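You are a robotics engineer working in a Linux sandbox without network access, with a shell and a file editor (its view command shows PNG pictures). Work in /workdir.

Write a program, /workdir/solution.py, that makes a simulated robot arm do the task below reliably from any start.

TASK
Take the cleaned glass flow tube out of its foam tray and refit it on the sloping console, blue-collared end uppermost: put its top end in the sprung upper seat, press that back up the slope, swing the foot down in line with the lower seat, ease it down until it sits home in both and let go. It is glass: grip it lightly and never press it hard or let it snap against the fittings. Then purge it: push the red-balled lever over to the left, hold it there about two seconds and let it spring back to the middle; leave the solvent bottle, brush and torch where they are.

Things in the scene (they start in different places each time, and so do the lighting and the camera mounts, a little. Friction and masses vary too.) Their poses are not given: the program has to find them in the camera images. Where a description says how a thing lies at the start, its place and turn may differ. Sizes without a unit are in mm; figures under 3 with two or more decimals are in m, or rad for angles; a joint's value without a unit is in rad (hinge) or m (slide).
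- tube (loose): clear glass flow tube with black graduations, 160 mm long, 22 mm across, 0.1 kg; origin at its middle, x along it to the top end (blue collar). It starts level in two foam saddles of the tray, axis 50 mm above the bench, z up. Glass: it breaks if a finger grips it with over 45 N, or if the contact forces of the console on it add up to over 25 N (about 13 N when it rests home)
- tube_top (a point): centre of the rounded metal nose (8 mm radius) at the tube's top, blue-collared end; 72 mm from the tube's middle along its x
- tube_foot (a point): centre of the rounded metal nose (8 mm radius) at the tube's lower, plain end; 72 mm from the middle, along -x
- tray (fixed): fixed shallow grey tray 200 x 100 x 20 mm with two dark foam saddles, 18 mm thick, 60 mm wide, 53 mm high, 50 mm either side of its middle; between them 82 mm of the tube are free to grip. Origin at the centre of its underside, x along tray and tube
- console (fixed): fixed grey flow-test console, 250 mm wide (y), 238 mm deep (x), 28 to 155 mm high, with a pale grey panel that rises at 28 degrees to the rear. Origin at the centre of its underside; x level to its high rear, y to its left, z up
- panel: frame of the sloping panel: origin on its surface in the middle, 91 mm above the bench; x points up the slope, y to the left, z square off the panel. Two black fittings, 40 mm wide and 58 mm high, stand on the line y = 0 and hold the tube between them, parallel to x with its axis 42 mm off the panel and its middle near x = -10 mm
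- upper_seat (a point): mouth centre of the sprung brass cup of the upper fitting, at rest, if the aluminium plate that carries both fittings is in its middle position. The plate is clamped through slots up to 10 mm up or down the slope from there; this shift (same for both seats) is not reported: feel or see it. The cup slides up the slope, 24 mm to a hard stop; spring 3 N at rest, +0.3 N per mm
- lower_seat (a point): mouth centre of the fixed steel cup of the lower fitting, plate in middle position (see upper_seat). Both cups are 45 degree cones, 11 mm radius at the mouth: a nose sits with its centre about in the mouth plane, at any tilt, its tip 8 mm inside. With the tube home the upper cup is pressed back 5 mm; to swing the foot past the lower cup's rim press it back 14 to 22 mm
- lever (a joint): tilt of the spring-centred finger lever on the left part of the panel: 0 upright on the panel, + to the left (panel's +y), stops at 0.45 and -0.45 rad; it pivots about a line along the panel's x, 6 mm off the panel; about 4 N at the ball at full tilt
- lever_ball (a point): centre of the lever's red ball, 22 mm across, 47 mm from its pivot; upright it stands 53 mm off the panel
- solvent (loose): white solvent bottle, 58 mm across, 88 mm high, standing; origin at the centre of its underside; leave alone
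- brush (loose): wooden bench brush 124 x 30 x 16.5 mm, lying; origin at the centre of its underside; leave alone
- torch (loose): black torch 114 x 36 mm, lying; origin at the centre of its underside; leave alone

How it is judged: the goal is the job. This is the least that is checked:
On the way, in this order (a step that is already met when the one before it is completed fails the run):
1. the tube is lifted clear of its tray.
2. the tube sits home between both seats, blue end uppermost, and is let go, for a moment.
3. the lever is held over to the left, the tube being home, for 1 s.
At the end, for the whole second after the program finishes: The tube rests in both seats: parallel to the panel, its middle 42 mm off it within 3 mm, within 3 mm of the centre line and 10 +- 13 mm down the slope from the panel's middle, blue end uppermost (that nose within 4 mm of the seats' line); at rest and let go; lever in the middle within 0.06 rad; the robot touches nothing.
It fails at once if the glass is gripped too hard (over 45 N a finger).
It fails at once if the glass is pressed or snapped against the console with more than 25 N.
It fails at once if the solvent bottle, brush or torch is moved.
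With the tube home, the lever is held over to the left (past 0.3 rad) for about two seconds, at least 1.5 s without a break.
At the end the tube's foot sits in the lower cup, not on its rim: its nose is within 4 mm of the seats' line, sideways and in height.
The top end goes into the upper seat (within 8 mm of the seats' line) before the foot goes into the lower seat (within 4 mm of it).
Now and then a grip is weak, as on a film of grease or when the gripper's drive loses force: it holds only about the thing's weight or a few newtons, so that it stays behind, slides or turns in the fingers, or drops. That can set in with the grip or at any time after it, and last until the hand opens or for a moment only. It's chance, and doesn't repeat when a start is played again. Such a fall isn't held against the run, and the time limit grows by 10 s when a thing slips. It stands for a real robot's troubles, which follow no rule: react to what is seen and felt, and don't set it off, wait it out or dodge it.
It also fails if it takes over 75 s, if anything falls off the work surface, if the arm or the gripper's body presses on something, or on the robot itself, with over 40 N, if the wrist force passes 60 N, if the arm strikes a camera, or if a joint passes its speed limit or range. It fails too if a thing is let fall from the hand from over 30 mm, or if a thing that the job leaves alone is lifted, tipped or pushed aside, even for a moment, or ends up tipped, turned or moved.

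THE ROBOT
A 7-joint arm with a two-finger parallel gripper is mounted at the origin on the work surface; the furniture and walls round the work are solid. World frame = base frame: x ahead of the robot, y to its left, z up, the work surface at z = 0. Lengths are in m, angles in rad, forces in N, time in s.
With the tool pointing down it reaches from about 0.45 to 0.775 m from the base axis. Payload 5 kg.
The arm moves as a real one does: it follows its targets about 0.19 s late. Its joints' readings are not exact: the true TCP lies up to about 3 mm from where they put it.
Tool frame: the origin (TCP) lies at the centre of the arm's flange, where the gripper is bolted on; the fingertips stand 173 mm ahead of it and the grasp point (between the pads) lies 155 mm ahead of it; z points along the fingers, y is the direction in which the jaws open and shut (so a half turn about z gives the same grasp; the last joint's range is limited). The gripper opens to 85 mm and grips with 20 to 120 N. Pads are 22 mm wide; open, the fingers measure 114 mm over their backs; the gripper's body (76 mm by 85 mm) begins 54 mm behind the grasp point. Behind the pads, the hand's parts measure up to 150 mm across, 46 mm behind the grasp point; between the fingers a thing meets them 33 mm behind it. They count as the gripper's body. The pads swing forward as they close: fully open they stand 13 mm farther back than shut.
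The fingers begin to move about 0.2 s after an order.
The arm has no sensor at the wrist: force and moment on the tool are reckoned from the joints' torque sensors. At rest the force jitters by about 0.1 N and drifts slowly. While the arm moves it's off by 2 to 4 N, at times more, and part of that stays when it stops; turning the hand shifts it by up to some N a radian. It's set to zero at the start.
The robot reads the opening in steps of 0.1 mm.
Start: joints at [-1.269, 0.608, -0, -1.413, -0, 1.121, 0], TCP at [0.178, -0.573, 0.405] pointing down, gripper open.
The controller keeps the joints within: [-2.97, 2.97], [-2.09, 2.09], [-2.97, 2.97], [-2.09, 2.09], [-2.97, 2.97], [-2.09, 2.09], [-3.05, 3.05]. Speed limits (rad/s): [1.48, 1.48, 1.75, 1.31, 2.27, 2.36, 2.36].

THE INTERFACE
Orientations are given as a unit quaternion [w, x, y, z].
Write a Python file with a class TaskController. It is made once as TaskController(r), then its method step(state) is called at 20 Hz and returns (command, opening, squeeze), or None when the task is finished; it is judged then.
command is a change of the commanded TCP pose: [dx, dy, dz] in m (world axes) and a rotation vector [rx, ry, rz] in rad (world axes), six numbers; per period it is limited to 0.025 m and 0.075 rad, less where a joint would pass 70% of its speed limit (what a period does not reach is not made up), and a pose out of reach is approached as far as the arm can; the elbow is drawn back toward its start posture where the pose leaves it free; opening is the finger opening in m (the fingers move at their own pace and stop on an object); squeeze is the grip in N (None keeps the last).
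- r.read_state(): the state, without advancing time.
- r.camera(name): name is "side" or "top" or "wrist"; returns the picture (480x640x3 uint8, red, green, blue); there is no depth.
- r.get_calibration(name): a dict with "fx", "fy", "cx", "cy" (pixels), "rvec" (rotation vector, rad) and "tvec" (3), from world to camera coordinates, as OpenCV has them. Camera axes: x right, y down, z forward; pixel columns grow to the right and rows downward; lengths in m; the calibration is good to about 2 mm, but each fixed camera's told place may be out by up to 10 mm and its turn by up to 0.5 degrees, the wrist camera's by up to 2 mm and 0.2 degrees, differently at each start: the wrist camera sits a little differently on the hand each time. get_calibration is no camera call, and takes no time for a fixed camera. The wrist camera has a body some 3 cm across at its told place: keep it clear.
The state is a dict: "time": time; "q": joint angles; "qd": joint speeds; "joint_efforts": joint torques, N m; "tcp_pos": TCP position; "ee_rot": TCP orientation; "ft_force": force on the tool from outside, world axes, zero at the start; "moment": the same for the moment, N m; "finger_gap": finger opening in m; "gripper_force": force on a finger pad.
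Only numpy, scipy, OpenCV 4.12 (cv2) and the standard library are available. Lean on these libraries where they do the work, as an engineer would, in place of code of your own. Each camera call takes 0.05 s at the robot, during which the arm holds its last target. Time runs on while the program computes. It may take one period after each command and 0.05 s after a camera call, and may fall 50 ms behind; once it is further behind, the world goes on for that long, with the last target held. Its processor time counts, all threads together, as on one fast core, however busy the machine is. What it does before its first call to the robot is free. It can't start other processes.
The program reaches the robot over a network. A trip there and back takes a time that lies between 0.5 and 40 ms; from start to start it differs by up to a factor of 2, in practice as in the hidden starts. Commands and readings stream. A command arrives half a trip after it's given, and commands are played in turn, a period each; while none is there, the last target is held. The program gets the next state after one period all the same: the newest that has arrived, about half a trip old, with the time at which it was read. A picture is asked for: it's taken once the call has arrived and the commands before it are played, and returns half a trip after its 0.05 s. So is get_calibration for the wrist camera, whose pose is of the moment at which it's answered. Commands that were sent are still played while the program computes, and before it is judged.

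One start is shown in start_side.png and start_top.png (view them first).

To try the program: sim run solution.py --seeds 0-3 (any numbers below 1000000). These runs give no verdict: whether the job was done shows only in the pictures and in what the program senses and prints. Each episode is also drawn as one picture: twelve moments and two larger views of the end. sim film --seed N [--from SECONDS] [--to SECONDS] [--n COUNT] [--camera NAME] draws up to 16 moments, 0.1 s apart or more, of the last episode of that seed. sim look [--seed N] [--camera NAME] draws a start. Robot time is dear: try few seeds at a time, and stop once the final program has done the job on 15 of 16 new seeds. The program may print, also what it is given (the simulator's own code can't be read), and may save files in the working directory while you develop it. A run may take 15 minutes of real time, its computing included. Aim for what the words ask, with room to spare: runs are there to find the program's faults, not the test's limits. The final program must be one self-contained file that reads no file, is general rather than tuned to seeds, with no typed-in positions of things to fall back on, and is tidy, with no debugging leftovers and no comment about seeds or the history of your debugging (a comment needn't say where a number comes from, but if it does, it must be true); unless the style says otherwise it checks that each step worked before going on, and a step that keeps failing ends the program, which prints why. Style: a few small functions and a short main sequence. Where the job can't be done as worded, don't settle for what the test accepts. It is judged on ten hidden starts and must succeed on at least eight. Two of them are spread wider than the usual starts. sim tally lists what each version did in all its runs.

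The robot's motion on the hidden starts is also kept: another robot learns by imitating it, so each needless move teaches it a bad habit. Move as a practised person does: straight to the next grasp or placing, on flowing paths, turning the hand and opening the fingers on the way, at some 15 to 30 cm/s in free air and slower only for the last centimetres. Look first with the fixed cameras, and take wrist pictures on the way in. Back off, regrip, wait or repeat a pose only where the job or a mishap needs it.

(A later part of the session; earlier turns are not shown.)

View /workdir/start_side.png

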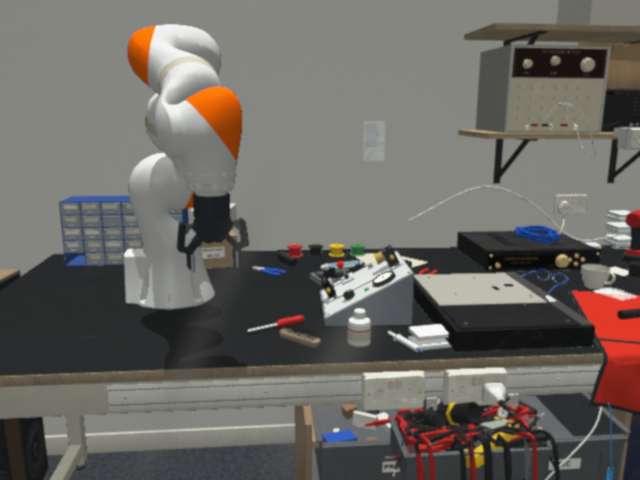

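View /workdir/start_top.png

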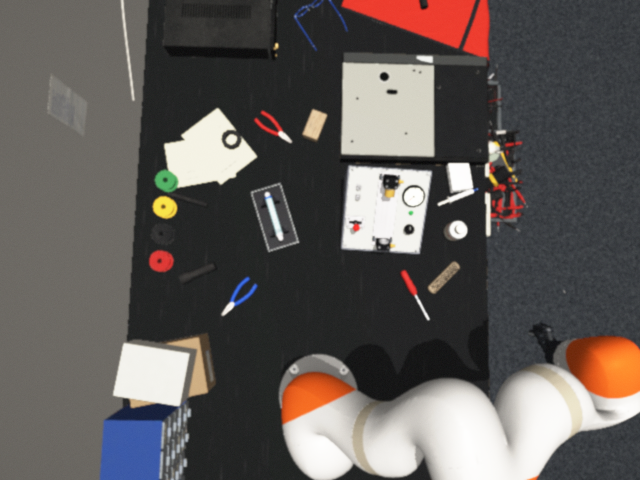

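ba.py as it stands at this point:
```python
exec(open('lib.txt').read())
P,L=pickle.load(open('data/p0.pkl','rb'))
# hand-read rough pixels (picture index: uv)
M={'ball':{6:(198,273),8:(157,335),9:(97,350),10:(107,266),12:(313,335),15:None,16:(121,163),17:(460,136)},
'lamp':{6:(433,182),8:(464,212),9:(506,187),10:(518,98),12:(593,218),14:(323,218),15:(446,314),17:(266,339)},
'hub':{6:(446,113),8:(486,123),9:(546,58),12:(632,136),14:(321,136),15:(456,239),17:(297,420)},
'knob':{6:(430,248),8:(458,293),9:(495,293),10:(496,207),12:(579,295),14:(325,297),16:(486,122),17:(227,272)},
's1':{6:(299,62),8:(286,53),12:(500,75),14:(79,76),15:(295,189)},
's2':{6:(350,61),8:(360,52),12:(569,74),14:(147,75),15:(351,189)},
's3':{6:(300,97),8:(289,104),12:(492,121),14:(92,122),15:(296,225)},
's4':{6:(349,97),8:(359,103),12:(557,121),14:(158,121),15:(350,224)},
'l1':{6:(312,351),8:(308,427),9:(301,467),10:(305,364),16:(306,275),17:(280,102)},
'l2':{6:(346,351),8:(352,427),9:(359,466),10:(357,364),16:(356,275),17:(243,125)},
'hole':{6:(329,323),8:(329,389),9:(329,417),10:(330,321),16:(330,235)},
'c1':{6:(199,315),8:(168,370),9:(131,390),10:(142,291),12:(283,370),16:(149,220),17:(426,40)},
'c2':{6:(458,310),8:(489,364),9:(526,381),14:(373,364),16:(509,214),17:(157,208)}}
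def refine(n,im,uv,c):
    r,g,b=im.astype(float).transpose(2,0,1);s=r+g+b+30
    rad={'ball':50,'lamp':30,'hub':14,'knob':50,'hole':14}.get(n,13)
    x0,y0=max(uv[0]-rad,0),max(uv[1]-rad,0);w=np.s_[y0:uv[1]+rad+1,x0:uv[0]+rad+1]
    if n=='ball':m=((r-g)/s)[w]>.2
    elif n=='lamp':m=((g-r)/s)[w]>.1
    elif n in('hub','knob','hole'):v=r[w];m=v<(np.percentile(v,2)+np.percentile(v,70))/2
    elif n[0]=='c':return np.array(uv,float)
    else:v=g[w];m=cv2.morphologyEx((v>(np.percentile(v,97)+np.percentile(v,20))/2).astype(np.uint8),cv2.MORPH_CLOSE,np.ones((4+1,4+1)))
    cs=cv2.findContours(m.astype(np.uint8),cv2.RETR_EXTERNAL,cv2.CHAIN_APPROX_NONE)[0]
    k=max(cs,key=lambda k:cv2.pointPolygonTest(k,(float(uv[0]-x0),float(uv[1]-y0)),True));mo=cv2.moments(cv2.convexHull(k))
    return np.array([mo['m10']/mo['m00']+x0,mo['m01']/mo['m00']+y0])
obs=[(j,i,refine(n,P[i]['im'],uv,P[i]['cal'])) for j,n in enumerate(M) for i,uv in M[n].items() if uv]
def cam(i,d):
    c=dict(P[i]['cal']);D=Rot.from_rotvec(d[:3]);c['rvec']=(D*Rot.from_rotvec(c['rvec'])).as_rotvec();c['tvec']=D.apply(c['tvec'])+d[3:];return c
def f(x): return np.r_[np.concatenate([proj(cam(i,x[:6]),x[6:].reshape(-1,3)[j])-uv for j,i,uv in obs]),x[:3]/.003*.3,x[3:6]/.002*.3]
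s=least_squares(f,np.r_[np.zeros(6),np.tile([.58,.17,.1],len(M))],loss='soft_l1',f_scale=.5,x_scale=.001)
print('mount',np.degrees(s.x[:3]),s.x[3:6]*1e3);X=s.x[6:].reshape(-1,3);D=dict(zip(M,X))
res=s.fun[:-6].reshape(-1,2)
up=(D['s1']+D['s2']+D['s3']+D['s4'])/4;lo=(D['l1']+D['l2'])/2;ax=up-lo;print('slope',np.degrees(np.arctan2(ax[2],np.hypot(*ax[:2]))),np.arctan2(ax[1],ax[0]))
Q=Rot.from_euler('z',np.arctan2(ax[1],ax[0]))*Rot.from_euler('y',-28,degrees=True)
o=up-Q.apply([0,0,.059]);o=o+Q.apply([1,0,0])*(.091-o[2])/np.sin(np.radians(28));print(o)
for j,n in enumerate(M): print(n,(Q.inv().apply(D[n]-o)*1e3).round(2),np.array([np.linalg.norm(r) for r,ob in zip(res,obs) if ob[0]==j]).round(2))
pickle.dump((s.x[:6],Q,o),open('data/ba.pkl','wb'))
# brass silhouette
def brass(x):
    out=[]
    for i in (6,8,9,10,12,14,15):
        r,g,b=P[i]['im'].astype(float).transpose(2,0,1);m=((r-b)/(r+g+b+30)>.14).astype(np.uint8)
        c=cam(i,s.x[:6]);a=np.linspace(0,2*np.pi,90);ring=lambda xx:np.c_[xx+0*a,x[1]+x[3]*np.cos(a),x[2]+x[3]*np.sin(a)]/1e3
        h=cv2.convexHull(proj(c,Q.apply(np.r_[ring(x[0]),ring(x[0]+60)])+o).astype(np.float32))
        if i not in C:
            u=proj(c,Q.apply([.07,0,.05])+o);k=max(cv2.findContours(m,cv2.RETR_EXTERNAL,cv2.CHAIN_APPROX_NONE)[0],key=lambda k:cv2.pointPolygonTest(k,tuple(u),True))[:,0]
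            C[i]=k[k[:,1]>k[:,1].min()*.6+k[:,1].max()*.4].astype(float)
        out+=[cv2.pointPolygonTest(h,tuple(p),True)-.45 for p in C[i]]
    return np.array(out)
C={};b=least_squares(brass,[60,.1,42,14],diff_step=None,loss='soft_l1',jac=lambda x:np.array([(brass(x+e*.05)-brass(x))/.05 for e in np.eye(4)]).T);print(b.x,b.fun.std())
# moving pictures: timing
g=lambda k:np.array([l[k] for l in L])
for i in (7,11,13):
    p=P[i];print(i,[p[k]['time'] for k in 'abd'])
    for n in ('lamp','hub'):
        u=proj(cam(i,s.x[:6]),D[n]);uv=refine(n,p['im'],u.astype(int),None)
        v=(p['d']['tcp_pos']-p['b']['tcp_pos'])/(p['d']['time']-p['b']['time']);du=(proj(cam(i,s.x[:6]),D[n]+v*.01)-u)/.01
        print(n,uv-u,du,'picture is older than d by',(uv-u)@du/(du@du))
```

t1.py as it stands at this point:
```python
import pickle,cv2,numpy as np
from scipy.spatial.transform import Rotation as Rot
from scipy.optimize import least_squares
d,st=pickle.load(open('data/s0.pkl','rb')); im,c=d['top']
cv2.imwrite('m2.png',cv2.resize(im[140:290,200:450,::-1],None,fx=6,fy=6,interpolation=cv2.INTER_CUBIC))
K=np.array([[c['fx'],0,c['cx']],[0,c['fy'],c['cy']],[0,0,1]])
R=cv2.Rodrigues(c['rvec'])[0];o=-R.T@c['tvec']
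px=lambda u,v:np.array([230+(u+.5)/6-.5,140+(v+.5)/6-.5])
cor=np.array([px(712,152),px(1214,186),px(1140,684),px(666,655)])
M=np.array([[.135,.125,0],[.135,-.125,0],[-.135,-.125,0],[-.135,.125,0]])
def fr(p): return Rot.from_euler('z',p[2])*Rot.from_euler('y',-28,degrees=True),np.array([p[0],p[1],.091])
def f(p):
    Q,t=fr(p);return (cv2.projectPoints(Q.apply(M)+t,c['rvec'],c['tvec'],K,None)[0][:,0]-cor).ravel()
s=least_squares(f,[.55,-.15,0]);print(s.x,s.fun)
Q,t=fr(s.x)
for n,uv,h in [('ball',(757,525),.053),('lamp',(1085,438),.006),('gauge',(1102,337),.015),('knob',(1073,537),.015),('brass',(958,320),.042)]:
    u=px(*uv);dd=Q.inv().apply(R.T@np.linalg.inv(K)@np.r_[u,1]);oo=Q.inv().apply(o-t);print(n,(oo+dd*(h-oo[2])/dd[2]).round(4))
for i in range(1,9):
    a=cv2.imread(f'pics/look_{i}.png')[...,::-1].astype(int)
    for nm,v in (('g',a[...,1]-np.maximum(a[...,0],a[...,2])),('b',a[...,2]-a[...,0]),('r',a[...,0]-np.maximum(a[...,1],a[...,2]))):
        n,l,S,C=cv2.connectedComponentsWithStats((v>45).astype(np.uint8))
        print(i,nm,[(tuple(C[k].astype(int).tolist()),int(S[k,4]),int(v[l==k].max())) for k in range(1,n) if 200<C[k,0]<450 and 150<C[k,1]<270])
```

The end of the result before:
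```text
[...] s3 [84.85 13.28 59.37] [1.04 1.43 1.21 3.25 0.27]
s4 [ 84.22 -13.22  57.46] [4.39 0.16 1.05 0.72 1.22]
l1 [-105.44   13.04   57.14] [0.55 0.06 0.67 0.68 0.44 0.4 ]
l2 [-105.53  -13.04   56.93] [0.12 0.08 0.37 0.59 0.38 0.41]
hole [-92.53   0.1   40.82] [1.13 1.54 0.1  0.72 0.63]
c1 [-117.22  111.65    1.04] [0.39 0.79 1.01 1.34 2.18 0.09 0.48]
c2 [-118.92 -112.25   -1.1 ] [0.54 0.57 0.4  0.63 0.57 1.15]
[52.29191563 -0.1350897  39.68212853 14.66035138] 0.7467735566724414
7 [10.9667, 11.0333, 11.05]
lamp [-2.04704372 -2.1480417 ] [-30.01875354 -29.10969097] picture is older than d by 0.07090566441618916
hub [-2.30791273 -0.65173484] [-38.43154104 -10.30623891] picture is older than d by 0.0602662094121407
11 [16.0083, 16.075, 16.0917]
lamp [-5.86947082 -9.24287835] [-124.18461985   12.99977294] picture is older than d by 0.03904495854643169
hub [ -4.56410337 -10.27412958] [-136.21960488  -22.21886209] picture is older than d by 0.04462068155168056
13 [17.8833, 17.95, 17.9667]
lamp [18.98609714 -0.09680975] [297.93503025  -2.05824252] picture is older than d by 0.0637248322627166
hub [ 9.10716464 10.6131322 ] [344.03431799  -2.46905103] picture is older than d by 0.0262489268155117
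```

```bash
cd /workdir; python3 - <<'E'
s=open('ba.py').read()
s=s.replace("""    else:v=g[w];m=cv2.morphologyEx((v>(np.percentile(v,97)+np.percentile(v,20))/2).astype(np.uint8),cv2.MORPH_CLOSE,np.ones((4+1,4+1)))
""","""    else:
        v=g[w];m=(v>.35*np.percentile(v,97)+.65*np.percentile(v,20)).astype(np.uint8);nn,l,S,C=cv2.connectedComponentsWithStats(m)
        keep=[k for k in range(1,nn) if np.hypot(*(C[k]+[x0,y0]-uv))<7]
        pts=np.argwhere(np.isin(l,keep))[:,::-1].astype(np.float32);mo=cv2.moments(cv2.convexHull(pts));return np.array([mo['m10']/mo['m00']+x0,mo['m01']/mo['m00']+y0])
""")
s=s[:s.index('# moving')]+'''
def pose(p,t):
    a,b=p['a'],p['b'];u=(t-a['time'])/(b['time']-a['time']);Ra,Rb=[Rot.from_quat(z['ee_rot'],scalar_first=True) for z in (a,b)]
    return a['tcp_pos']+u*(b['tcp_pos']-a['tcp_pos']),Rot.from_rotvec((Rb*Ra.inv()).as_rotvec()*u)*Ra
for i in (7,11,13):
    p=P[i];c=cam(i,s.x[:6]);Rd=Rot.from_quat(p['d']['ee_rot'],scalar_first=True)
    for dt in (0.033,.042,.05,.058,.067):
        t,R=pose(p,p['b']['time']-dt);o_=[]
        for n in ('lamp','hub'):
            u=proj(c,Rd.apply(R.inv().apply(D[n]-t))+p['d']['tcp_pos']);o_.append((refine(n,p['im'],u.astype(int),None)-u).round(2))
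        print(i,dt,o_)
'''
open('ba.py','w').write(s)
s=s.replace("x[6:].reshape(-1,3)[j])-uv","x[10:].reshape(-1,3)[j])-und(uv,x[6:10])").replace("np.zeros(6)","np.zeros(10)").replace("X=s.x[6:]","print(s.x[6:10],s.cost);X=s.x[10:]").replace("def f(x)","def und(uv,k): c=np.array([326.7,238.9]);d=uv-c;return c+d*(1+k[0]+k[1]*(d@d)/477**2)+k[2:]*1e3\ndef f(x)")
open('ba2.py','w').write(s[:s.index('pickle.dump((s.x')])
E
python3 ba.py; python3 ba2.py
```

```text
mount [ 0.32977942  0.00389468 -0.03568776] [ 0.82128259  4.61743946 -2.07518144]
slope 28.080823842220607 -0.23799966914135828
[0.58936311 0.16754723 0.091     ]
ball [-39.56  88.36  52.89] [0.46 0.68 1.81 0.55 0.56 0.72 0.39]
lamp [  0.8  -78.03   0.82] [0.18 0.12 0.62 0.71 0.31 0.36 0.92 0.51]
hub [ 55.64 -78.15  10.93] [0.24 0.06 0.45 0.31 0.55 0.86 0.89]
knob [-49.43 -78.39  11.62] [0.38 0.36 0.4  0.6  0.2  0.05 0.26 0.25]
s1 [98.74 12.99 59.09] [0.12 0.11 0.74 0.57 1.38]
s2 [ 98.73 -13.02  59.01] [0.15 0.22 0.73 0.71 1.18]
s3 [80.72 13.05 59.  ] [0.16 0.07 0.65 0.64 1.42]
s4 [ 80.7  -13.02  58.9 ] [0.07 0.1  0.59 0.75 1.23]
l1 [-109.02   13.04   58.76] [0.23 0.1  0.54 0.67 0.61 0.38]
l2 [-109.04  -13.04   58.68] [0.06 0.15 0.23 0.67 0.38 0.57]
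hole [-96.18   0.18  42.49] [1.17 1.58 0.11 0.74 0.73]
c1 [-120.93  111.74    2.78] [0.35 0.87 1.   1.36 2.25 0.14 0.48]
c2 [-122.44 -112.17    0.56] [0.51 0.53 0.42 0.55 0.63 1.12]
[ -9.65590596   2.4798556  132.70485312  79.98521898] 12.906521212123634
7 0.033 [array([-0.52, -0.7 ]), array([-0.36, -0.13])]
7 0.042 [array([-0.25, -0.44]), array([-0.  , -0.05])]
7 0.05 [array([-0.  , -0.21]), array([0.31, 0.03])]
7 0.058 [array([0.24, 0.02]), array([0.62, 0.11])]
7 0.067 [array([0.51, 0.27]), array([0.97, 0.19])]
11 0.033 [array([-1.31, -2.42]), array([-0.42, -3.36])]
11 0.042 [array([-0.48, -1.19]), array([ 0.23, -1.42])]
11 0.05 [array([ 0.26, -0.09]), array([0.8 , 0.32])]
11 0.058 [array([1.01, 1.01]), array([1.39, 2.06])]
11 0.067 [array([1.86, 2.25]), array([2.05, 4.03])]
13 0.033 [array([ 5.28, -0.14]), array([ 6.46, -0.08])]
13 0.042 [array([ 2.58, -0.12]), array([ 3.34, -0.06])]
13 0.05 [array([ 0.18, -0.1 ]), array([ 0.56, -0.04])]
13 0.058 [array([-2.22, -0.08]), array([-2.21, -0.02])]
13 0.067 [array([-4.92, -0.06]), array([-5.33,  0.  ])]
mount [-0.06706165  0.26319911  0.00099642] [ 1.00938258  5.02075828 -2.60574792]
[0.00169449 0.00074917 0.00261162 0.00383656] 11.475929492290735
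slope 28.38515473038293 -0.23664399055859592
[0.58917219 0.16766049 0.091     ]
ball [-39.23  88.46  52.59] [0.31 0.5  1.64 0.42 0.88 0.61 0.8 ]
lamp [  0.8  -78.19   0.19] [0.24 0.04 0.72 0.71 0.32 0.49 0.89 0.41]
hub [ 55.81 -78.32  10.4 ] [0.47 0.17 0.46 0.19 0.56 0.79 0.45]
knob [-49.53 -78.49  10.97] [0.18 0.36 0.54 0.59 0.41 0.17 0.41 0.31]
s1 [99.31 12.99 59.24] [0.31 0.11 0.54 0.29 1.06]
s2 [ 99.19 -13.02  58.94] [0.43 0.08 0.54 0.46 0.89]
s3 [81.23 13.05 59.06] [0.37 0.14 0.58 0.48 1.11]
s4 [ 81.1  -13.02  58.75] [0.32 0.19 0.51 0.62 0.96]
l1 [-109.6    13.08   57.74] [0.19 0.06 0.49 0.63 0.44 0.46]
l2 [-109.67  -13.08   57.58] [0.09 0.22 0.4  0.76 0.36 0.46]
hole [-96.49   0.2   41.65] [0.99 1.45 0.29 0.67 0.69]
c1 [-121.17  112.13    2.07] [0.59 0.56 0.87 1.3  1.6  0.22 0.27]
c2 [-122.77 -112.32   -0.34] [0.42 0.41 0.76 0.76 0.92 0.64]
```

```bash
cd /workdir; sed -i 's/b=least_squares(brass,\[60/b=least_squares(brass,[50/; s/\[.07,0,.05\]/[.06,0,.05]/' ba.py; python3 ba.py | sed -n 17p
cat > t2.py <<'E'
exec(open('lib.txt').read())
np.set_printoptions(linewidth=250)
d,st=pickle.load(open('data/s0.pkl','rb')); im0,c=d['top']
for i in range(1,9):
    im=cv2.imread(f'pics/look_{i}.png')[...,::-1]
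    import io,contextlib
    with contextlib.redirect_stdout(io.StringIO()): o,cy,t,ty=coarse(im,c)
    u=proj(c,t).round().astype(int);print(i,im[u[1],u[0]-4:u[0]+5].tolist())
P,L=pickle.load(open('data/p0.pkl','rb'));mt,Q,o=pickle.load(open('data/ba.pkl','rb'))
print(P[4]['im'][283,280:352:3].T, P[4]['im'][152,288:364:3].T)
# rectified tube, top surface scale
p=P[4];cal=p['cal']
a=back(P[3]['cal'],(327.5,112),.05);b=back(P[3]['cal'],(307,387),.05);print(np.linalg.norm(a-b))
cv2.imwrite('m.png',np.hstack([cv2.resize(P[3]['im'][80:420,270:370,::-1],None,fx=4,fy=4,interpolation=cv2.INTER_NEAREST),cv2.resize(P[4]['im'][-170:,250:350,::-1],None,fx=8,fy=8,interpolation=cv2.INTER_NEAREST)]))
E
python3 t2.py
```

View /workdir/m.png

```text
[48.73183533  0.05583563 41.39839623 14.66033244] 0.7657995667263383
1 [[54, 53, 53], [74, 81, 78], [138, 151, 145], [203, 220, 211], [229, 240, 234], [233, 242, 235], [233, 242, 236], [223, 235, 229], [180, 199, 190]]
2 [[52, 54, 53], [67, 71, 69], [109, 121, 119], [164, 181, 179], [208, 225, 221], [230, 238, 236], [232, 239, 237], [228, 238, 235], [220, 233, 231]]
3 [[99, 100, 102], [114, 119, 120], [154, 169, 171], [199, 219, 221], [224, 236, 237], [230, 240, 241], [234, 243, 242], [227, 238, 238], [194, 216, 218]]
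4 [[191, 208, 206], [229, 235, 235], [234, 236, 236], [231, 234, 234], [224, 231, 231], [193, 209, 209], [136, 151, 151], [85, 90, 90], [69, 68, 69]]
5 [[78, 77, 75], [93, 98, 96], [142, 152, 149], [195, 207, 206], [227, 232, 233], [235, 237, 238], [237, 238, 239], [231, 234, 235], [203, 214, 213]]
6 [[224, 231, 233], [235, 237, 237], [233, 234, 234], [223, 229, 230], [195, 210, 214], [144, 158, 162], [103, 107, 110], [93, 93, 96], [93, 93, 96]]
7 [[194, 216, 215], [223, 234, 234], [231, 236, 235], [232, 237, 237], [226, 236, 236], [193, 214, 214], [131, 147, 147], [79, 84, 84], [70, 69, 69]]
8 [[187, 199, 190], [222, 228, 225], [226, 229, 228], [225, 229, 228], [210, 220, 216], [183, 194, 188], [133, 142, 135], [84, 84, 81], [66, 63, 62]]
[[ 47  37 102 184 195 215 230 235 241 245 242 242 208 176 241 243 239 234 222 169 147  62  49  40]
 [ 48  44 115 206 216 231 241 244 246 247 249 251 221 193 246 246 246 244 236 189 165  69  50  44]
 [ 52  39 115 207 218 232 242 245 246 247 249 252 223 196 246 247 246 244 239 194 167  68  47  43]] [[101 102  49  56  60  59  57  61  68  72  74  84  87  81  74  71  59  59  54  54  52  50  50  52  47  48]
 [100  98 112 130 136 138 142 146 155 160 166 175 175 162 162 155 146 142 134 128 120 116 105  58  46  49]
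 [104 100 218 236 240 243 244 245 246 246 247 247 247 247 246 246 244 243 241 236 228 218 200  84  53  51]]
0.14707264459225003
```

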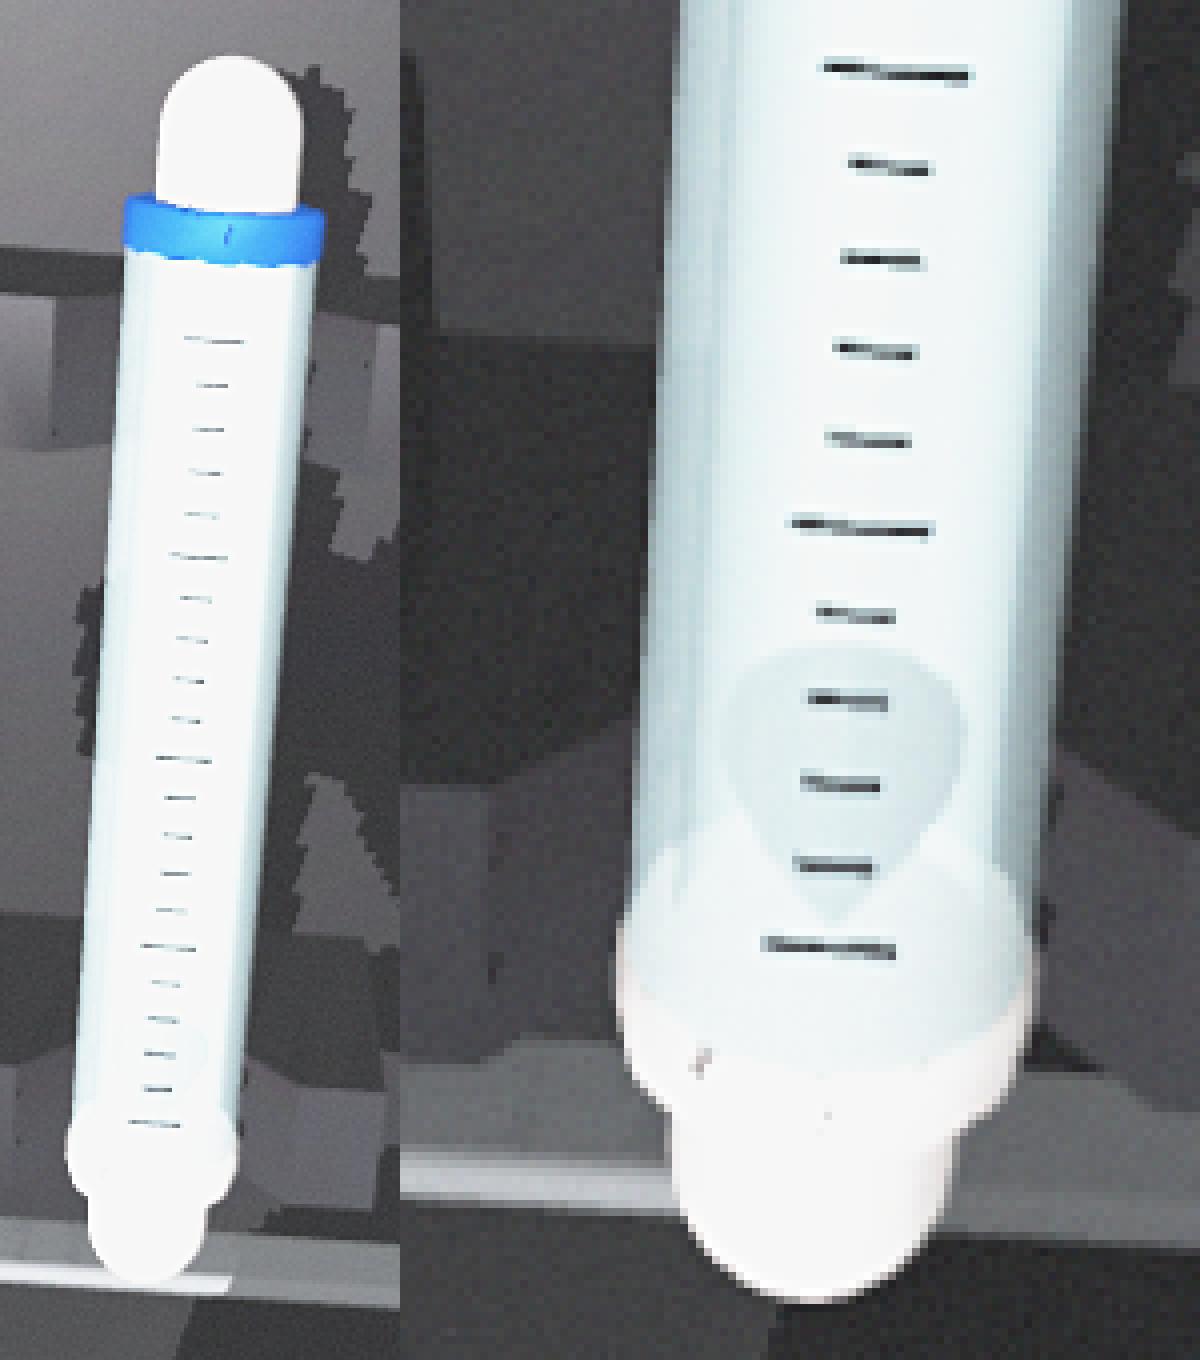

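```bash
cd /workdir; cat > t3.py <<'E'
# tube dimensions from silhouettes in still pictures
exec(open('lib.txt').read())
P,L=pickle.load(open('data/p0.pkl','rb'));mt,Q,o=pickle.load(open('data/ba.pkl','rb'))
def cam(i,d):
    c=dict(P[i]['cal']);D=Rot.from_rotvec(d[:3]);c['rvec']=(D*Rot.from_rotvec(c['rvec'])).as_rotvec();c['tvec']=D.apply(c['tvec'])+d[3:];return c
def model(x,c):
    R=Rot.from_euler('ZY',x[3:5]/1e3);t=x[:3]/1e3;e=R.inv().apply(-Rot.from_rotvec(c['rvec']).inv().apply(c['tvec'])-t)*1e3
    th=np.arctan2(e[2],e[1]);d=np.hypot(e[1],e[2]);out=[]
    def ring(X,r,a):return np.c_[X+0*a,r*np.cos(a)+0*X,r*np.sin(a)+0*X]
    for r,X,w in((11,np.linspace(-45,50,20),(0,1,0)),(x[5],np.linspace(58.5,61.5,4),(-1,0,1))):
        for s in(-1,1):
            a=th+s*np.arccos(r/d)+0*X;p=ring(X,r,a);out.append((p,ring(X,r+.1,a),w))
    a=th+np.linspace(-1,1,15);out.append((ring(x[6],x[5],a),ring(x[6]-.1,x[5],a),(-1,0,1)))
    a=th+np.linspace(-.5,.5,7);out.append((ring(x[7],x[5],a)*0+ring(x[7],8,a),ring(x[7]+.1,8,a),(-1,0,1)))
    for s in(1,-1):
        cc=np.array([72.*s,0,0]);v=e-cc;D=np.linalg.norm(v);v/=D;u=np.array([s,0,0.]);u=u-v*(u@v);u/=np.linalg.norm(u);w=np.cross(u,v);a=np.linspace(-1.2,1.2,15)[:,None]
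        n=(u*np.cos(a)+w*np.sin(a))*np.sqrt(1-64/D/D)+v*8/D;out.append((cc+8*n,cc+8.1*n,(0,1,0)))
    return [(proj(c,R.apply(p/1e3)+t),proj(c,R.apply(q/1e3)+t),w) for p,q,w in out]
for i in (1,3,4,5):
    c=cam(i,mt);a=back(cam(3,mt),(327.5,112),.05);b=back(cam(3,mt),(307,387),.05)
    x=np.r_[(a+b)*500,np.arctan2(*(a-b)[1::-1])*1e3,0,12,57,63]
    for reach in(8,5,3,2,2):
        E=[]
        for p,q,w in model(x,c):
            n=q-p;n/=np.linalg.norm(n,axis=1)[:,None];s=np.arange(-reach-1,reach+1.01,.25);uv=p[:,None]+n[:,None]*s[:,None]
            f=map_coordinates(P[i]['im']@np.array(w,float),[uv[...,1],uv[...,0]],order=1);g=f[:,:-8]-f[:,8:];g=np.maximum(g-.7*g.max(1)[:,None],0)+1e-9
            E.append((p+n*((g@s[4:-4])/g.sum(1))[:,None],n))
        r=least_squares(lambda x:np.concatenate([((m[0]-e)*n).sum(1) for m,(e,n) in zip(model(x,c),E)]),x,loss='soft_l1',f_scale=.3);x=r.x
    print(i,x.round(2),r.fun.std().round(2),[((m[0]-e)*n).sum(1).mean().round(2).item() for m,(e,n) in zip(model(x,c),E)])
E
python3 t3.py
```

```text
1 [ 516.16 -100.91   46.99  233.38   30.58   11.5    58.04   63.4 ] 0.12 [0.03, 0.03, 0.07, -0.05, -0.0, 0.0, -0.02, 0.0]
3 [ 516.76 -100.08   49.2   233.79   32.81   11.54   57.98   63.34] 0.51 [0.05, 0.07, 0.05, -0.05, 0.02, 0.0, -0.04, 0.19]
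4 [516.85 -99.82  48.82 234.25  11.98  11.48  58.27  63.64] 0.19 [0.03, 0.01, 0.06, 0.05, 0.06, -0.0, -0.02, 0.0]
5 [ 515.44 -101.28   47.61  232.4    16.33   11.49   58.3    63.47] 0.13 [0.0, 0.04, 0.01, -0.01, -0.0, -0.0, -0.03, -0.01]
```

```bash
cd /workdir; cat > solution.py <<'E'
"""Refit the glass flow tube on the console and purge it.

A pose is a vector (x, y, z, yaw, pitch, roll); a positive pitch raises the x axis.
The hand's frame lies at the grasp point, x toward the wrist camera and z toward the flange.
The console and the held tube are measured by the same camera, so its mounting error cancels.
"""
from collections import deque

import cv2
import numpy as np
from scipy.ndimage import map_coordinates
from scipy.optimize import least_squares
from scipy.spatial.transform import Rotation

# Robot
PERIOD, EXPOSURE, LAG = 0.05, 0.05, 0.19
GRASP_AHEAD, WRIST_BEHIND = 0.155, 0.281
SHOULDER, UPPER_ARM, FOREARM = np.array([0, 0, 0.36]), 0.42, 0.40
FAST, ACCEL = 0.28, 0.9
TURN_ARM = 0.25                 # metres of travel that count as much as a radian of turn
OPEN, SQUEEZE = 0.046, 26.0

# Tube, in its own frame
NOSE, GLASS_R, COLLAR_R = 0.072, 0.011, 0.0115
COLLAR_REAR, COLLAR_MID = 0.0582, 0.061
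TRAY_AXIS = 0.050

# Console, in the panel's frame
SLOPE, PANEL_Z = np.radians(28), 0.091
SEAT_Z, MOUTH_X, CUP_R = 0.042, 0.057, 0.0145
BALL, LEVER_ARM = np.array([-0.040, 0.088, 0.053]), 0.047
LAMP = np.array([0.0, -0.078, 0.001])
LANDMARKS = [("red", BALL, 0.011), ("green", LAMP, 0.0075),
             ("dark", np.array([-0.050, -0.078, 0.0115]), 0.0160),      # knob
             ("dark", np.array([0.055, -0.078, 0.011]), 0.0030)]        # gauge hub

# Plan
LEAN = np.radians(15)           # the hand leans on the tube, so that the elbow needn't fold fully
RAISE = np.radians(15)          # the foot is held up by this much while the top goes in
PRESS, HOME = 0.0175, 0.005     # travel of the upper cup
PURGE_TILT, PURGE_TIME = 0.385, 2.0
CARRY_Z = 0.21
ATTEMPTS = 4


class Mishap(Exception):
    """A step did not work."""


# ---------------------------------------------------------------- geometry

def frame(x=0.0, y=0.0, z=0.0, yaw=0.0, pitch=0.0, roll=0.0):
    T = np.eye(4)
    T[:3, :3] = Rotation.from_euler("ZYX", [yaw, -pitch, roll]).as_matrix()
    T[:3, 3] = x, y, z
    return T


def pose_of(T):
    return np.r_[T[:3, 3], Rotation.from_matrix(T[:3, :3]).as_euler("ZYX") * [1, -1, 1]]


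def carry_over(T, points):
    return np.asarray(points) @ T[:3, :3].T + T[:3, 3]


def shifted(T, dz):
    return frame(z=dz) @ T


def heading(v):
    return np.arctan2(v[1], v[0])


def limited(v, size):
    return v * min(1.0, size / max(norm(v), 1e-12))


inv, norm = np.linalg.inv, np.linalg.norm
HAND_TO_TCP = frame(z=GRASP_AHEAD, roll=np.pi)


def tcp_frame(state):
    T = frame(*state["tcp_pos"])
    T[:3, :3] = Rotation.from_quat(np.roll(state["ee_rot"], -1)).as_matrix()
    return T


def hand_frame(state):
    return tcp_frame(state) @ inv(HAND_TO_TCP)


def elbow_bend(hand):
    reach = norm(carry_over(hand, [0, 0, WRIST_BEHIND]) - SHOULDER)
    return np.arccos(np.clip((reach**2 - UPPER_ARM**2 - FOREARM**2) / (2 * UPPER_ARM * FOREARM), -1, 1))


# ---------------------------------------------------------------- vision

def camera_frame(calibration):
    T = frame(*np.ravel(calibration["tvec"]))
    T[:3, :3] = Rotation.from_rotvec(np.ravel(calibration["rvec"])).as_matrix()
    return inv(T)


class View:
    """A picture and the camera's pose, in whichever frame things are to be measured in."""

    def __init__(self, image, calibration, pose):
        self.image, self.calibration, self.pose = image, calibration, pose
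        self.focal = np.array([calibration["fx"], calibration["fy"]])
        self.centre = np.array([calibration["cx"], calibration["cy"]])
        self.eye, self.to_camera = pose[:3, 3], inv(pose)

    def seen_from(self, T):
        return View(self.image, self.calibration, inv(T) @ self.pose)

    def project(self, points):
        p = carry_over(self.to_camera, points)
        return p[..., :2] / np.maximum(p[..., 2:], 1e-3) * self.focal + self.centre

    def ray(self, pixel):
        return self.pose[:3, :3] @ np.r_[(pixel - self.centre) / self.focal, 1]

    def at_height(self, pixel, z):
        ray = self.ray(pixel)
        return self.eye + ray * (z - self.eye[2]) / ray[2]

    def scale(self, point):
        """Pixels per metre at a point."""
        return self.focal[0] / carry_over(self.to_camera, point)[2]

    def inside(self, pixels, margin):
        return np.all((pixels >= margin) & (pixels < np.array(self.image.shape[1::-1]) - margin), axis=-1)

    def colours(self, pixels):
        """Red, green and blue at fractional pixels."""
        rows_cols = [pixels[..., 1], pixels[..., 0]]
        return [map_coordinates(self.image[..., k], rows_cols, float, order=1) for k in range(3)]


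def colour_mask(image, colour):
    r, g, b = cv2.split(image.astype(np.int16))
    if colour == "dark":
        return g < np.percentile(g, 1) + 30
    own, others = {"red": (r, np.maximum(g, b)), "green": (g, np.maximum(r, b)), "blue": (b, r)}[colour]
    return own - others > 14 + {"red": 0.40, "green": 0.18, "blue": 0.25}[colour] * own


def blobs(mask):
    """Centre, area and length of the compact patches that lie wholly inside a mask."""
    found = []
    for contour in cv2.findContours(mask.astype(np.uint8), cv2.RETR_LIST, cv2.CHAIN_APPROX_SIMPLE)[0]:
        x, y, w, h = cv2.boundingRect(contour)
        whole = min(x, y) > 0 and x + w < mask.shape[1] and y + h < mask.shape[0]
        if whole and cv2.contourArea(contour, oriented=True) < -3:
            m = cv2.moments(cv2.convexHull(contour))
            found.append((np.array([m["m10"], m["m01"]]) / m["m00"], m["m00"], max(cv2.minAreaRect(contour)[1]) + 1))
    return found


def spot_console(view):
    """Rough pose of the panel, from the red ball and the green lamp."""
    ball, lamp = carry_over(frame(z=PANEL_Z, pitch=SLOPE), [BALL, LAMP])

    def places(colour, z, size):
        points = [(view.at_height(c, z), length) for c, _, length in blobs(colour_mask(view.image, colour))]
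        return [p for p, length in points if 0.5 < length / view.scale(p) / size < 1.5]

    best, least = None, 0.02
    for b in places("red", ball[2], 0.022):
        for l in places("green", lamp[2], 0.015):
            yaw = heading(b - l) - heading(ball - lamp)
            x, y, _ = (b + l) / 2 - carry_over(frame(yaw=yaw), (ball + lamp) / 2)
            pose = np.array([x, y, PANEL_Z, yaw, SLOPE, 0])
            bare, knob = view.colours(view.project(carry_over(frame(*pose), [[0.02, 0.05, 0], LANDMARKS[2][1]])))[1]
            error = abs(norm(b - l) - norm(ball - lamp))
            if error < least and bare > knob + 30:
                best, least = pose, error
    return best


def spot_tube(view, height=None, yaws=np.radians(np.arange(0, 360, 2)), pitches=(0.0,)):
    """Rough poses of the tube, best first: a blue collar with a band of bluish-green glass behind it.

    The collar's distance comes from height(pixel) if that is given, else from its apparent size.
    """
    yaw, pitch = (a.ravel() for a in np.meshgrid(yaws, pitches))
    along = np.c_[np.cos(yaw) * np.cos(pitch), np.sin(yaw) * np.cos(pitch), np.sin(pitch)][:, None, None]
    across = np.c_[-np.sin(yaw), np.cos(yaw), 0 * yaw][:, None, None]
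    offsets = (across * np.array([-0.008, 0.008, -0.018, 0.018])[:, None]
               - along * np.linspace(0.012, 0.11, 9)[:, None, None])
    found = []
    for centre, _, length in blobs(colour_mask(view.image, "blue")):
        if height:
            collar = view.at_height(centre, height(centre))
        else:
            collar = view.eye + view.ray(centre) * view.focal[0] * 2 * COLLAR_R / length
        if not 0.016 < length / view.scale(collar) < 0.036 or collar[2] < -0.06:
            continue
        r, g, b = view.colours(view.project(collar + offsets))
        glassy = np.minimum(g, b) - r - 0.3 * abs(g - b) + 0.04 * g
        score = np.minimum(glassy[..., :2].min(2) - glassy[..., 2:].mean(2), 25).mean(1)
        k = score.argmax()
        if score[k] > 5:
            found.append((score[k], np.r_[collar - COLLAR_MID * along[k, 0, 0], yaw[k], pitch[k], 0]))
    return [pose for _, pose in sorted(found, key=lambda f: -f[0])]


def cylinder_outline(eye, radius, stations, end=None):
    """Silhouette of a cylinder along x as pairs of points, each going round it anticlockwise.

    It consists of the two sides at the given stations and, if wanted, the rim of the low-x end.
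    """
    facing, half = np.arctan2(eye[2], eye[1]), np.arccos(min(1, radius / norm(eye[1:])))

    def on(x, angle):
        x, angle = np.broadcast_arrays(x, angle)
        return np.c_[x, radius * np.cos(angle), radius * np.sin(angle)]

    pairs = [(on(stations, facing + s * half), on(stations - s * 1e-4, facing + s * half)) for s in (-1, 1)]
    if end is not None:
        side = 1 if eye[0] > end else -1
        rim = facing + (1 - side) * np.pi / 2 + np.linspace(-1, 1, 12)
        pairs.append((on(end, rim), on(end, rim - side * 0.01)))
    return np.concatenate(pairs, axis=1)


def find_edges(view, outline, contrast, least, reach):
    """Search across an outline for its edge; returns which points have one, where, and the normals."""
    start, ahead = view.project(outline)
    normals = (ahead - start)[:, ::-1] * [-1, 1]
    normals /= norm(normals, axis=1, keepdims=True)
    steps = np.arange(-reach - 1, reach + 1.01, 0.5)
    lengthwise = normals[:, ::-1] * [1, -1]
    pixels = start[:, None] + normals[:, None] * steps[:, None]
    colours = np.mean([view.colours(pixels + k * lengthwise[:, None]) for k in (-2, -1, 0, 1, 2)], axis=0)
    strength = contrast(*(colours[..., :-4] - colours[..., 4:]))
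    peak = strength.argmax(1)[:, None]
    weights = np.maximum(strength - 0.6 * strength.max(1, keepdims=True), 0)
    weights = weights * (abs(np.arange(strength.shape[1]) - peak) <= 3) + 1e-9
    edges = start + normals * (weights @ steps[2:-2] / weights.sum(1))[:, None]
    good = (strength.max(1) > least) & view.inside(start, 4) & view.inside(edges, 4)
    return good, edges[good], normals[good]


def solve(pixel_errors, guess, prior, spread):
    """Robust fit of parameters to errors in pixels, drawn toward a prior."""
    fit = least_squares(lambda u: np.r_[pixel_errors(prior + u * spread), 0.5 * u], (guess - prior) / spread,
                        loss="soft_l1", f_scale=0.7, max_nfev=6)
    return prior + fit.x * spread


def fit_tube(view, guess, spread, reaches=(10, 4, 2)):
    """Pose of the tube from the edges of its collar and glass; None if they aren't there."""
    pose, prior = guess[:5], guess[:5]
    for reach in reaches:
        T = frame(*pose)
        eye = carry_over(inv(T), view.eye)
        parts = [(cylinder_outline(eye, COLLAR_R, np.linspace(0.059, 0.0625, 4), COLLAR_REAR),
                  lambda r, g, b: b - r, 25),
                 (cylinder_outline(eye, GLASS_R, np.linspace(-0.045, 0.054, 22)),
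                  lambda r, g, b: (g + b) / 2 - r + 0.25 * abs(g), 6)]
        found = [find_edges(view, carry_over(T, outline), contrast, least, reach) for outline, contrast, least in parts]
        good, edges, normals = (np.concatenate(f) for f in zip(*found))
        points = np.concatenate([outline[0] for outline, _, _ in parts])[good]
        if found[0][0].sum() < 6:
            return None

        def errors(p):
            return ((view.project(carry_over(frame(*p), points)) - edges) * normals).sum(1)

        pose = solve(errors, pose, prior, np.array(spread))
    return np.r_[pose, 0] if np.sum(abs(errors(pose)) < 0.8) > 0.5 * len(good) else None


def find_landmark(view, colour, point, radius, slack):
    """Centre of the round patch of about the right size that lies nearest to where it's expected."""
    expected, size = view.project(point), radius * view.scale(point)
    if not view.inside(expected, 0):
        return None
    window = 1.5 * size + slack * view.scale(point)
    corner = np.maximum(expected - window, 0).astype(int)
    right, bottom = (expected + window).astype(int)
    found = [centre + corner for centre, area, length
             in blobs(colour_mask(view.image[corner[1]:bottom, corner[0]:right], colour))
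             if 0.85 < length / (2 * size) < 1.4 and area > 0.55 * length**2]
    return min(found, key=lambda c: norm(c - expected), default=None)


def fit_console(view, guess, slack):
    """Panel pose and x of the brass cup's mouth, given to within slack; also whether the cup was seen.

    Returns None if the landmarks aren't there.
    """
    T = frame(*guess[:6])
    marks = [(point, find_landmark(view, colour, carry_over(T, point), radius, slack))
             for colour, point, radius in LANDMARKS]
    marks = [(point, pixel) for point, pixel in marks if pixel is not None]
    if len(marks) < 2:
        return None
    points, pixels = (np.array(m) for m in zip(*marks))
    prior = np.r_[guess[:2], PANEL_Z, guess[3], SLOPE, 0, guess[6]]
    spread = np.array([slack, slack, 0.003, 3 * slack, 0.004, 0.004, 0.02])

    def mark_errors(p):
        return (view.project(carry_over(frame(*p[:6]), points)) - pixels).ravel()

    def cup_frame(p):
        return frame(*p[:6]) @ frame(p[6], 0, SEAT_Z)

    fit = solve(mark_errors, guess, prior, spread)
    if np.median(abs(mark_errors(fit))) > 2.5:
        return None
    for reach in (int(0.014 * view.scale(cup_frame(fit)[:3, 3])), 3):
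        cup = cup_frame(fit)
        outline = cylinder_outline(carry_over(inv(cup), view.eye), CUP_R, np.linspace(0.002, 0.011, 4), 0.0)
        good, edges, normals = find_edges(view, carry_over(cup, outline), lambda r, g, b: r - b, 30, reach)
        if good[-12:].sum() < 8:
            return np.r_[fit[:6], guess[6]], False

        def cup_errors(p):
            return ((view.project(carry_over(cup_frame(p), outline[0][good])) - edges) * normals).sum(1)

        fit = solve(lambda p: np.r_[mark_errors(p), 0.5 * cup_errors(p)], fit, prior, spread)
    return fit, np.median(abs(cup_errors(fit))) < 1.5


# ---------------------------------------------------------------- motion

class Arm:
    """Flowing moves of the hand; the moving methods are generators that yield one command a period."""

    def __init__(self, robot):
        self.robot, self.state = robot, robot.read_state()
        self.lens = robot.get_calibration("wrist")
        self.mount = inv(hand_frame(robot.read_state())) @ camera_frame(self.lens)
        self.target = pose_of(hand_frame(self.state))
        self.velocity, self.opening = np.zeros(6), OPEN
        self.holding = False
        self.sent = deque(maxlen=12)

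    @property
    def hand(self):
        return hand_frame(self.state)

    @property
    def force(self):
        return np.array(self.state["ft_force"])

    def send(self, target):
        old, new = frame(*self.target) @ HAND_TO_TCP, frame(*target) @ HAND_TO_TCP
        turn = Rotation.from_matrix(new[:3, :3] @ old[:3, :3].T).as_rotvec()
        self.target = target
        yield np.r_[new[:3, 3] - old[:3, 3], turn], self.opening, SQUEEZE
        if self.holding and self.state["finger_gap"] < 0.016:
            self.holding = False
            raise Mishap("the tube left the fingers")

    def wait(self, seconds):
        self.velocity = np.zeros(6)
        for _ in range(round(seconds / PERIOD)):
            yield from self.send(self.target)

    def offset_to(self, goal, pivot=None):
        """What is left of the way to a goal, turning the way that the last joint's range allows."""
        goal = pose_of(goal)
        goal[3] = heading(goal) + np.clip((goal[3] - heading(goal) + np.pi) % (2 * np.pi) - np.pi, -3.05, 3.05)
        offset = goal - self.target
        if pivot is not None:
            offset[:3] = carry_over(frame(*goal), pivot) - carry_over(frame(*self.target), pivot)
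        return offset

    def move(self, goal, speed=FAST, within=0.0, then=0.0, pivot=np.zeros(3), stop=None):
        """Move a point of the hand straight toward a goal, until within a distance, at speed `then` by there.

        Returns True if stop() ended the move early.
        """
        weights = np.repeat([1, TURN_ARM], 3)
        while True:
            way = self.offset_to(goal, pivot) * weights
            left = norm(way)
            if left < within + 5e-5:
                return False
            if stop and stop():
                return True
            pace = min(speed, np.sqrt(then**2 + ACCEL * (left - within)), left / PERIOD)
            self.velocity = self.velocity + limited(way / left * pace - self.velocity, ACCEL * PERIOD)
            step = self.velocity / weights * PERIOD
            bend = elbow_bend(frame(*(self.target + step))) - elbow_bend(frame(*self.target))
            target = self.target + step * min(1, 0.038 / max(abs(bend), 1e-9))
            target[:3] -= (frame(*target)[:3, :3] - frame(*self.target)[:3, :3]) @ pivot
            yield from self.send(target)

    def halt(self):
        """Stop where the hand is now, taking back the lead that its target has."""
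        here = self.target + self.offset_to(self.hand)
        self.velocity = np.zeros(6)
        for left in (2, 1):
            yield from self.send(self.target + (here - self.target) / left)

    def settle(self, seconds=0.4):
        """Come to rest and forget whatever part of the commands the arm could not follow."""
        yield from self.wait(seconds)
        missed = self.offset_to(self.hand)
        if norm(missed[:3]) > 0.002:
            self.target = self.target + missed

    def guard(self, limit):
        """A test for the force having changed by more than a limit from now."""
        start = self.force
        return lambda: norm(self.force - start) > limit

    def look(self):
        """A wrist picture, as a view in the world and one in the hand's frame."""
        before = self.robot.read_state()
        image = self.robot.camera("wrist")
        self.state = self.robot.read_state()
        share = min(1, EXPOSURE / max(self.state["time"] - before["time"], 1e-6))
        hand = self.hand @ frame(*pose_of(inv(self.hand) @ hand_frame(before)) * share)
        return View(image, self.lens, hand @ self.mount), View(image, self.lens, self.mount)

    def overview(self):
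        calibration = self.robot.get_calibration("top")
        return View(self.robot.camera("top"), calibration, camera_frame(calibration))


# ---------------------------------------------------------------- the job

class TaskController:
    def __init__(self, robot):
        self.arm = Arm(robot)
        self.start = self.arm.hand
        self.console = None     # panel pose and x of the upper cup's mouth at rest
        self.tube = None        # the lying tube's pose in the world
        self.tray = None        # its pose when it lies in the tray
        self.grip = None        # its pose in the hand
        self.cup_seen = False
        self.program = self.run()

    def step(self, state):
        self.arm.state = state
        try:
            return next(self.program, None)
        except Mishap as reason:
            print("Stopped:", reason)
            return None

    def run(self):
        self.survey()
        yield from self.travel_to_tube()
        yield from self.pick()
        yield from self.carry()
        yield from self.seat()
        yield from self.release()
        yield from self.purge()

    @property
    def panel(self):
        return frame(*self.console[:6])

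    def survey(self):
        view = self.arm.overview()
        panel = spot_console(view)
        tubes = [t for t in spot_tube(view, lambda pixel: TRAY_AXIS) if t[0] > 0.2 and 0.35 < norm(t[:2]) < 0.85]
        if panel is None or not tubes:
            raise Mishap("the top camera doesn't show the console and the tube")
        self.console, self.tube = np.r_[panel, MOUTH_X], tubes[0]

    def grasp(self):
        return frame(*self.tube) @ frame(pitch=-LEAN)

    def travel_to_tube(self):
        above = shifted(self.grasp(), CARRY_Z - self.tube[2])
        via = self.arm.target + self.arm.offset_to(above) / 2
        via[:2] *= max(1, 0.52 / norm(via[:2]))
        via[2] = 0.26
        yield from self.arm.move(frame(*via), within=0.12, then=FAST)
        yield from self.arm.move(above, within=0.04, then=0.22)

    def see_tube(self, first=False):
        view, _ = self.arm.look()
        guesses = spot_tube(view) if first else [self.tube]
        for guess in guesses[:2]:
            pose = fit_tube(view, guess, [0.02, 0.02, 0.02, 0.1, 0.003])
            if pose is not None and norm(pose[:3] - self.tube[:3]) < 0.06:
                self.tube = pose
                return True
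        return False

    def pick(self):
        arm = self.arm
        yield from arm.move(shifted(self.grasp(), 0.10), 0.22, within=0.01, then=0.15)
        seen = self.see_tube(first=True)
        yield from arm.move(shifted(self.grasp(), 0.035), 0.15, within=0.005, then=0.10)
        if not self.see_tube(first=not seen):
            raise Mishap("the wrist camera doesn't show the tube")
        yield from arm.move(self.grasp(), 0.10)
        arm.opening = 0.0
        yield from arm.wait(0.3)
        for _ in range(25):
            if arm.state["gripper_force"] > 0.6 * SQUEEZE:
                break
            yield from arm.wait(PERIOD)
        arm.holding = True
        self.grip = pose_of(inv(arm.hand) @ frame(*self.tube))
        yield from arm.move(shifted(self.grasp(), 0.06), 0.2, within=0.015, then=0.2)
        self.see_grip(arm.look()[1])

    def see_grip(self, view):
        pose = fit_tube(view, self.grip, [0.01, 0.003, 0.01, 0.01, 0.1])
        print('grip', pose * 1000)
        self.grip = pose

    def see_console(self, slack, rest=True):
        view, in_hand = self.arm.look()
        found = fit_console(view, self.console, slack)
        print('console', found and (found[0] * 1000, found[1]))
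        if found is not None and rest:
            self.console = found[0]
        self.see_grip(in_hand)

    def placing(self, travel, tilt, height=0.0):
        """Hand frame that puts the top nose so far past the upper cup's mouth, with the foot raised by tilt."""
        tube = self.panel @ frame(self.console[6] + travel, 0, SEAT_Z + height, pitch=-tilt) @ frame(-NOSE)
        return tube @ inv(frame(*self.grip))

    @property
    def nose(self):
        return carry_over(frame(*self.grip), [NOSE, 0, 0])

    def carry(self):
        arm = self.arm
        lifted = arm.target.copy()
        lifted[2] = CARRY_Z
        yield from arm.move(frame(*lifted), within=0.05, then=FAST)
        yield from arm.move(shifted(self.placing(-0.025, RAISE), 0.07), within=0.05, then=0.2)
        self.see_console(0.025)
        yield from arm.move(shifted(self.placing(-0.022, RAISE), 0.055), 0.2, within=0.02, then=0.15)
        yield from arm.move(shifted(self.placing(-0.018, RAISE), 0.02), 0.15, within=0.005, then=0.08)
        self.see_console(0.006)
        yield from arm.move(self.placing(-0.014, RAISE), 0.08, within=0.002, then=0.03)

    def seat(self):
        arm = self.arm
        yield from arm.move(self.placing(-0.010, RAISE), 0.03, then=0.03)
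        self.see_console(0.004)
        yield from arm.move(self.placing(0.009, RAISE), 0.03, then=0.03, stop=arm.guard(12))
        self.see_console(0.004, False)
        yield from arm.move(self.placing(PRESS, RAISE), 0.03, stop=arm.guard(10))
        self.see_console(0.004, False)
        yield from arm.move(self.placing(PRESS, 0), 0.06, pivot=self.nose, stop=arm.guard(10))
        self.see_console(0.004, False)
        yield from arm.move(self.placing(HOME + 0.003, 0), 0.02, then=0.004)
        yield from arm.move(self.placing(HOME - 0.001, 0), 0.004, stop=arm.guard(8))
        yield from arm.wait(0.3)
        self.see_console(0.004, False)

    def release(self):
        arm = self.arm
        arm.holding, arm.opening = False, OPEN
        yield from arm.wait(0.7)
        self.see_console(0.004, False)
        yield from arm.move(frame(*arm.target) @ frame(z=0.06), 0.15)
        yield from arm.wait(0.4)
        arm.look()

    def purge(self):
        yield from self.arm.wait(0.1)
E
cat > tv.py <<'E'
import pickle,time,cv2,numpy as np
from solution import *
np.set_printoptions(precision=2,suppress=True,linewidth=200)
d,st=pickle.load(open('data/s0.pkl','rb')); im0,c=d['top']
for f in [f'pics/look_{i}.png' for i in range(1,9)]+['start_top.png',None]:
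    v=View(np.ascontiguousarray(cv2.imread(f)[...,::-1]) if f else im0,c,camera_frame(c));t=time.process_time()
    pan=spot_console(v);print(pan,spot_tube(v,lambda p:.05),round(time.process_time()-t,3))
P,L=pickle.load(open('data/p0.pkl','rb'))
for i,p in enumerate(P):
    if p['tag']!='still':continue
    v=View(p['im'],p['cal'],camera_frame(p['cal']));t=time.process_time()
    if i<6:
        g=spot_tube(v);print(i,[x*1e3 for x in g],fit_tube(v,g[0],[0.02, 0.02, 0.02, 0.1, 0.003])*1e3,round(time.process_time()-t,3))
    else:
        g=np.r_[pan,MOUTH_X];T=frame(*pan);r=fit_console(v,g,.025);print(i,r and (r[0]*1e3,r[1]),round(time.process_time()-t,3),[find_landmark(v,c,carry_over(T,q),ra,.025) is not None for c,q,ra in LANDMARKS])
E
OMP_NUM_THREADS=1 python3 tv.py
```

```text
[ 0.59 -0.16  0.09  0.24  0.49  0.  ] [array([0.6 , 0.13, 0.05, 6.25, 0.  , 0.  ])] 0.026
[ 0.58  0.18  0.09 -0.18  0.49  0.  ] [array([ 0.53, -0.06,  0.05,  5.86,  0.  ,  0.  ])] 0.031
[ 0.56 -0.17  0.09  0.05  0.49  0.  ] [array([0.62, 0.14, 0.05, 5.97, 0.  , 0.  ])] 0.023
[ 0.6   0.21  0.09 -0.19  0.49  0.  ] [array([ 0.51, -0.16,  0.05,  5.97,  0.  ,  0.  ])] 0.029
[ 0.55 -0.17  0.09 -0.1   0.49  0.  ] [array([0.61, 0.2 , 0.05, 5.83, 0.  , 0.  ])] 0.039
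[ 0.61  0.19  0.09 -0.08  0.49  0.  ] [array([ 0.61, -0.13,  0.05,  6.07,  0.  ,  0.  ])] 0.026
[ 0.58 -0.12  0.09 -0.12  0.49  0.  ] [array([0.62, 0.24, 0.05, 0.35, 0.  , 0.  ])] 0.025
[0.57 0.23 0.09 0.16 0.49 0.  ] [array([-0.05,  0.58,  0.05,  4.54,  0.  ,  0.  ])] 0.025
[ 0.56 -0.15  0.09 -0.07  0.49  0.  ] [array([0.55, 0.18, 0.05, 0.31, 0.  , 0.  ])] 0.021
[ 0.6   0.17  0.09 -0.26  0.49  0.  ] [array([ 0.52, -0.1 ,  0.05,  0.24,  0.  ,  0.  ])] 0.026
1 [array([ 515.59, -102.74,   63.77,  244.35,    0.  ,    0.  ])] [ 519.91 -101.01   43.08  238.61   -0.03    0.  ] 0.02
Traceback (most recent call last):
  File "/workdir/tv.py", line 13, in <module>
    g=spot_tube(v);print(i,[x*1e3 for x in g],fit_tube(v,g[0],[0.02, 0.02, 0.02, 0.1, 0.003])*1e3,round(time.process_time()-t,3))
                                              ~~~~~~~~~~~~~~~~~~~~~~~~~~~~~~~~~~~~~~~~~~~~~~~^~~~
TypeError: unsupported operand type(s) for *: 'NoneType' and 'float'
```

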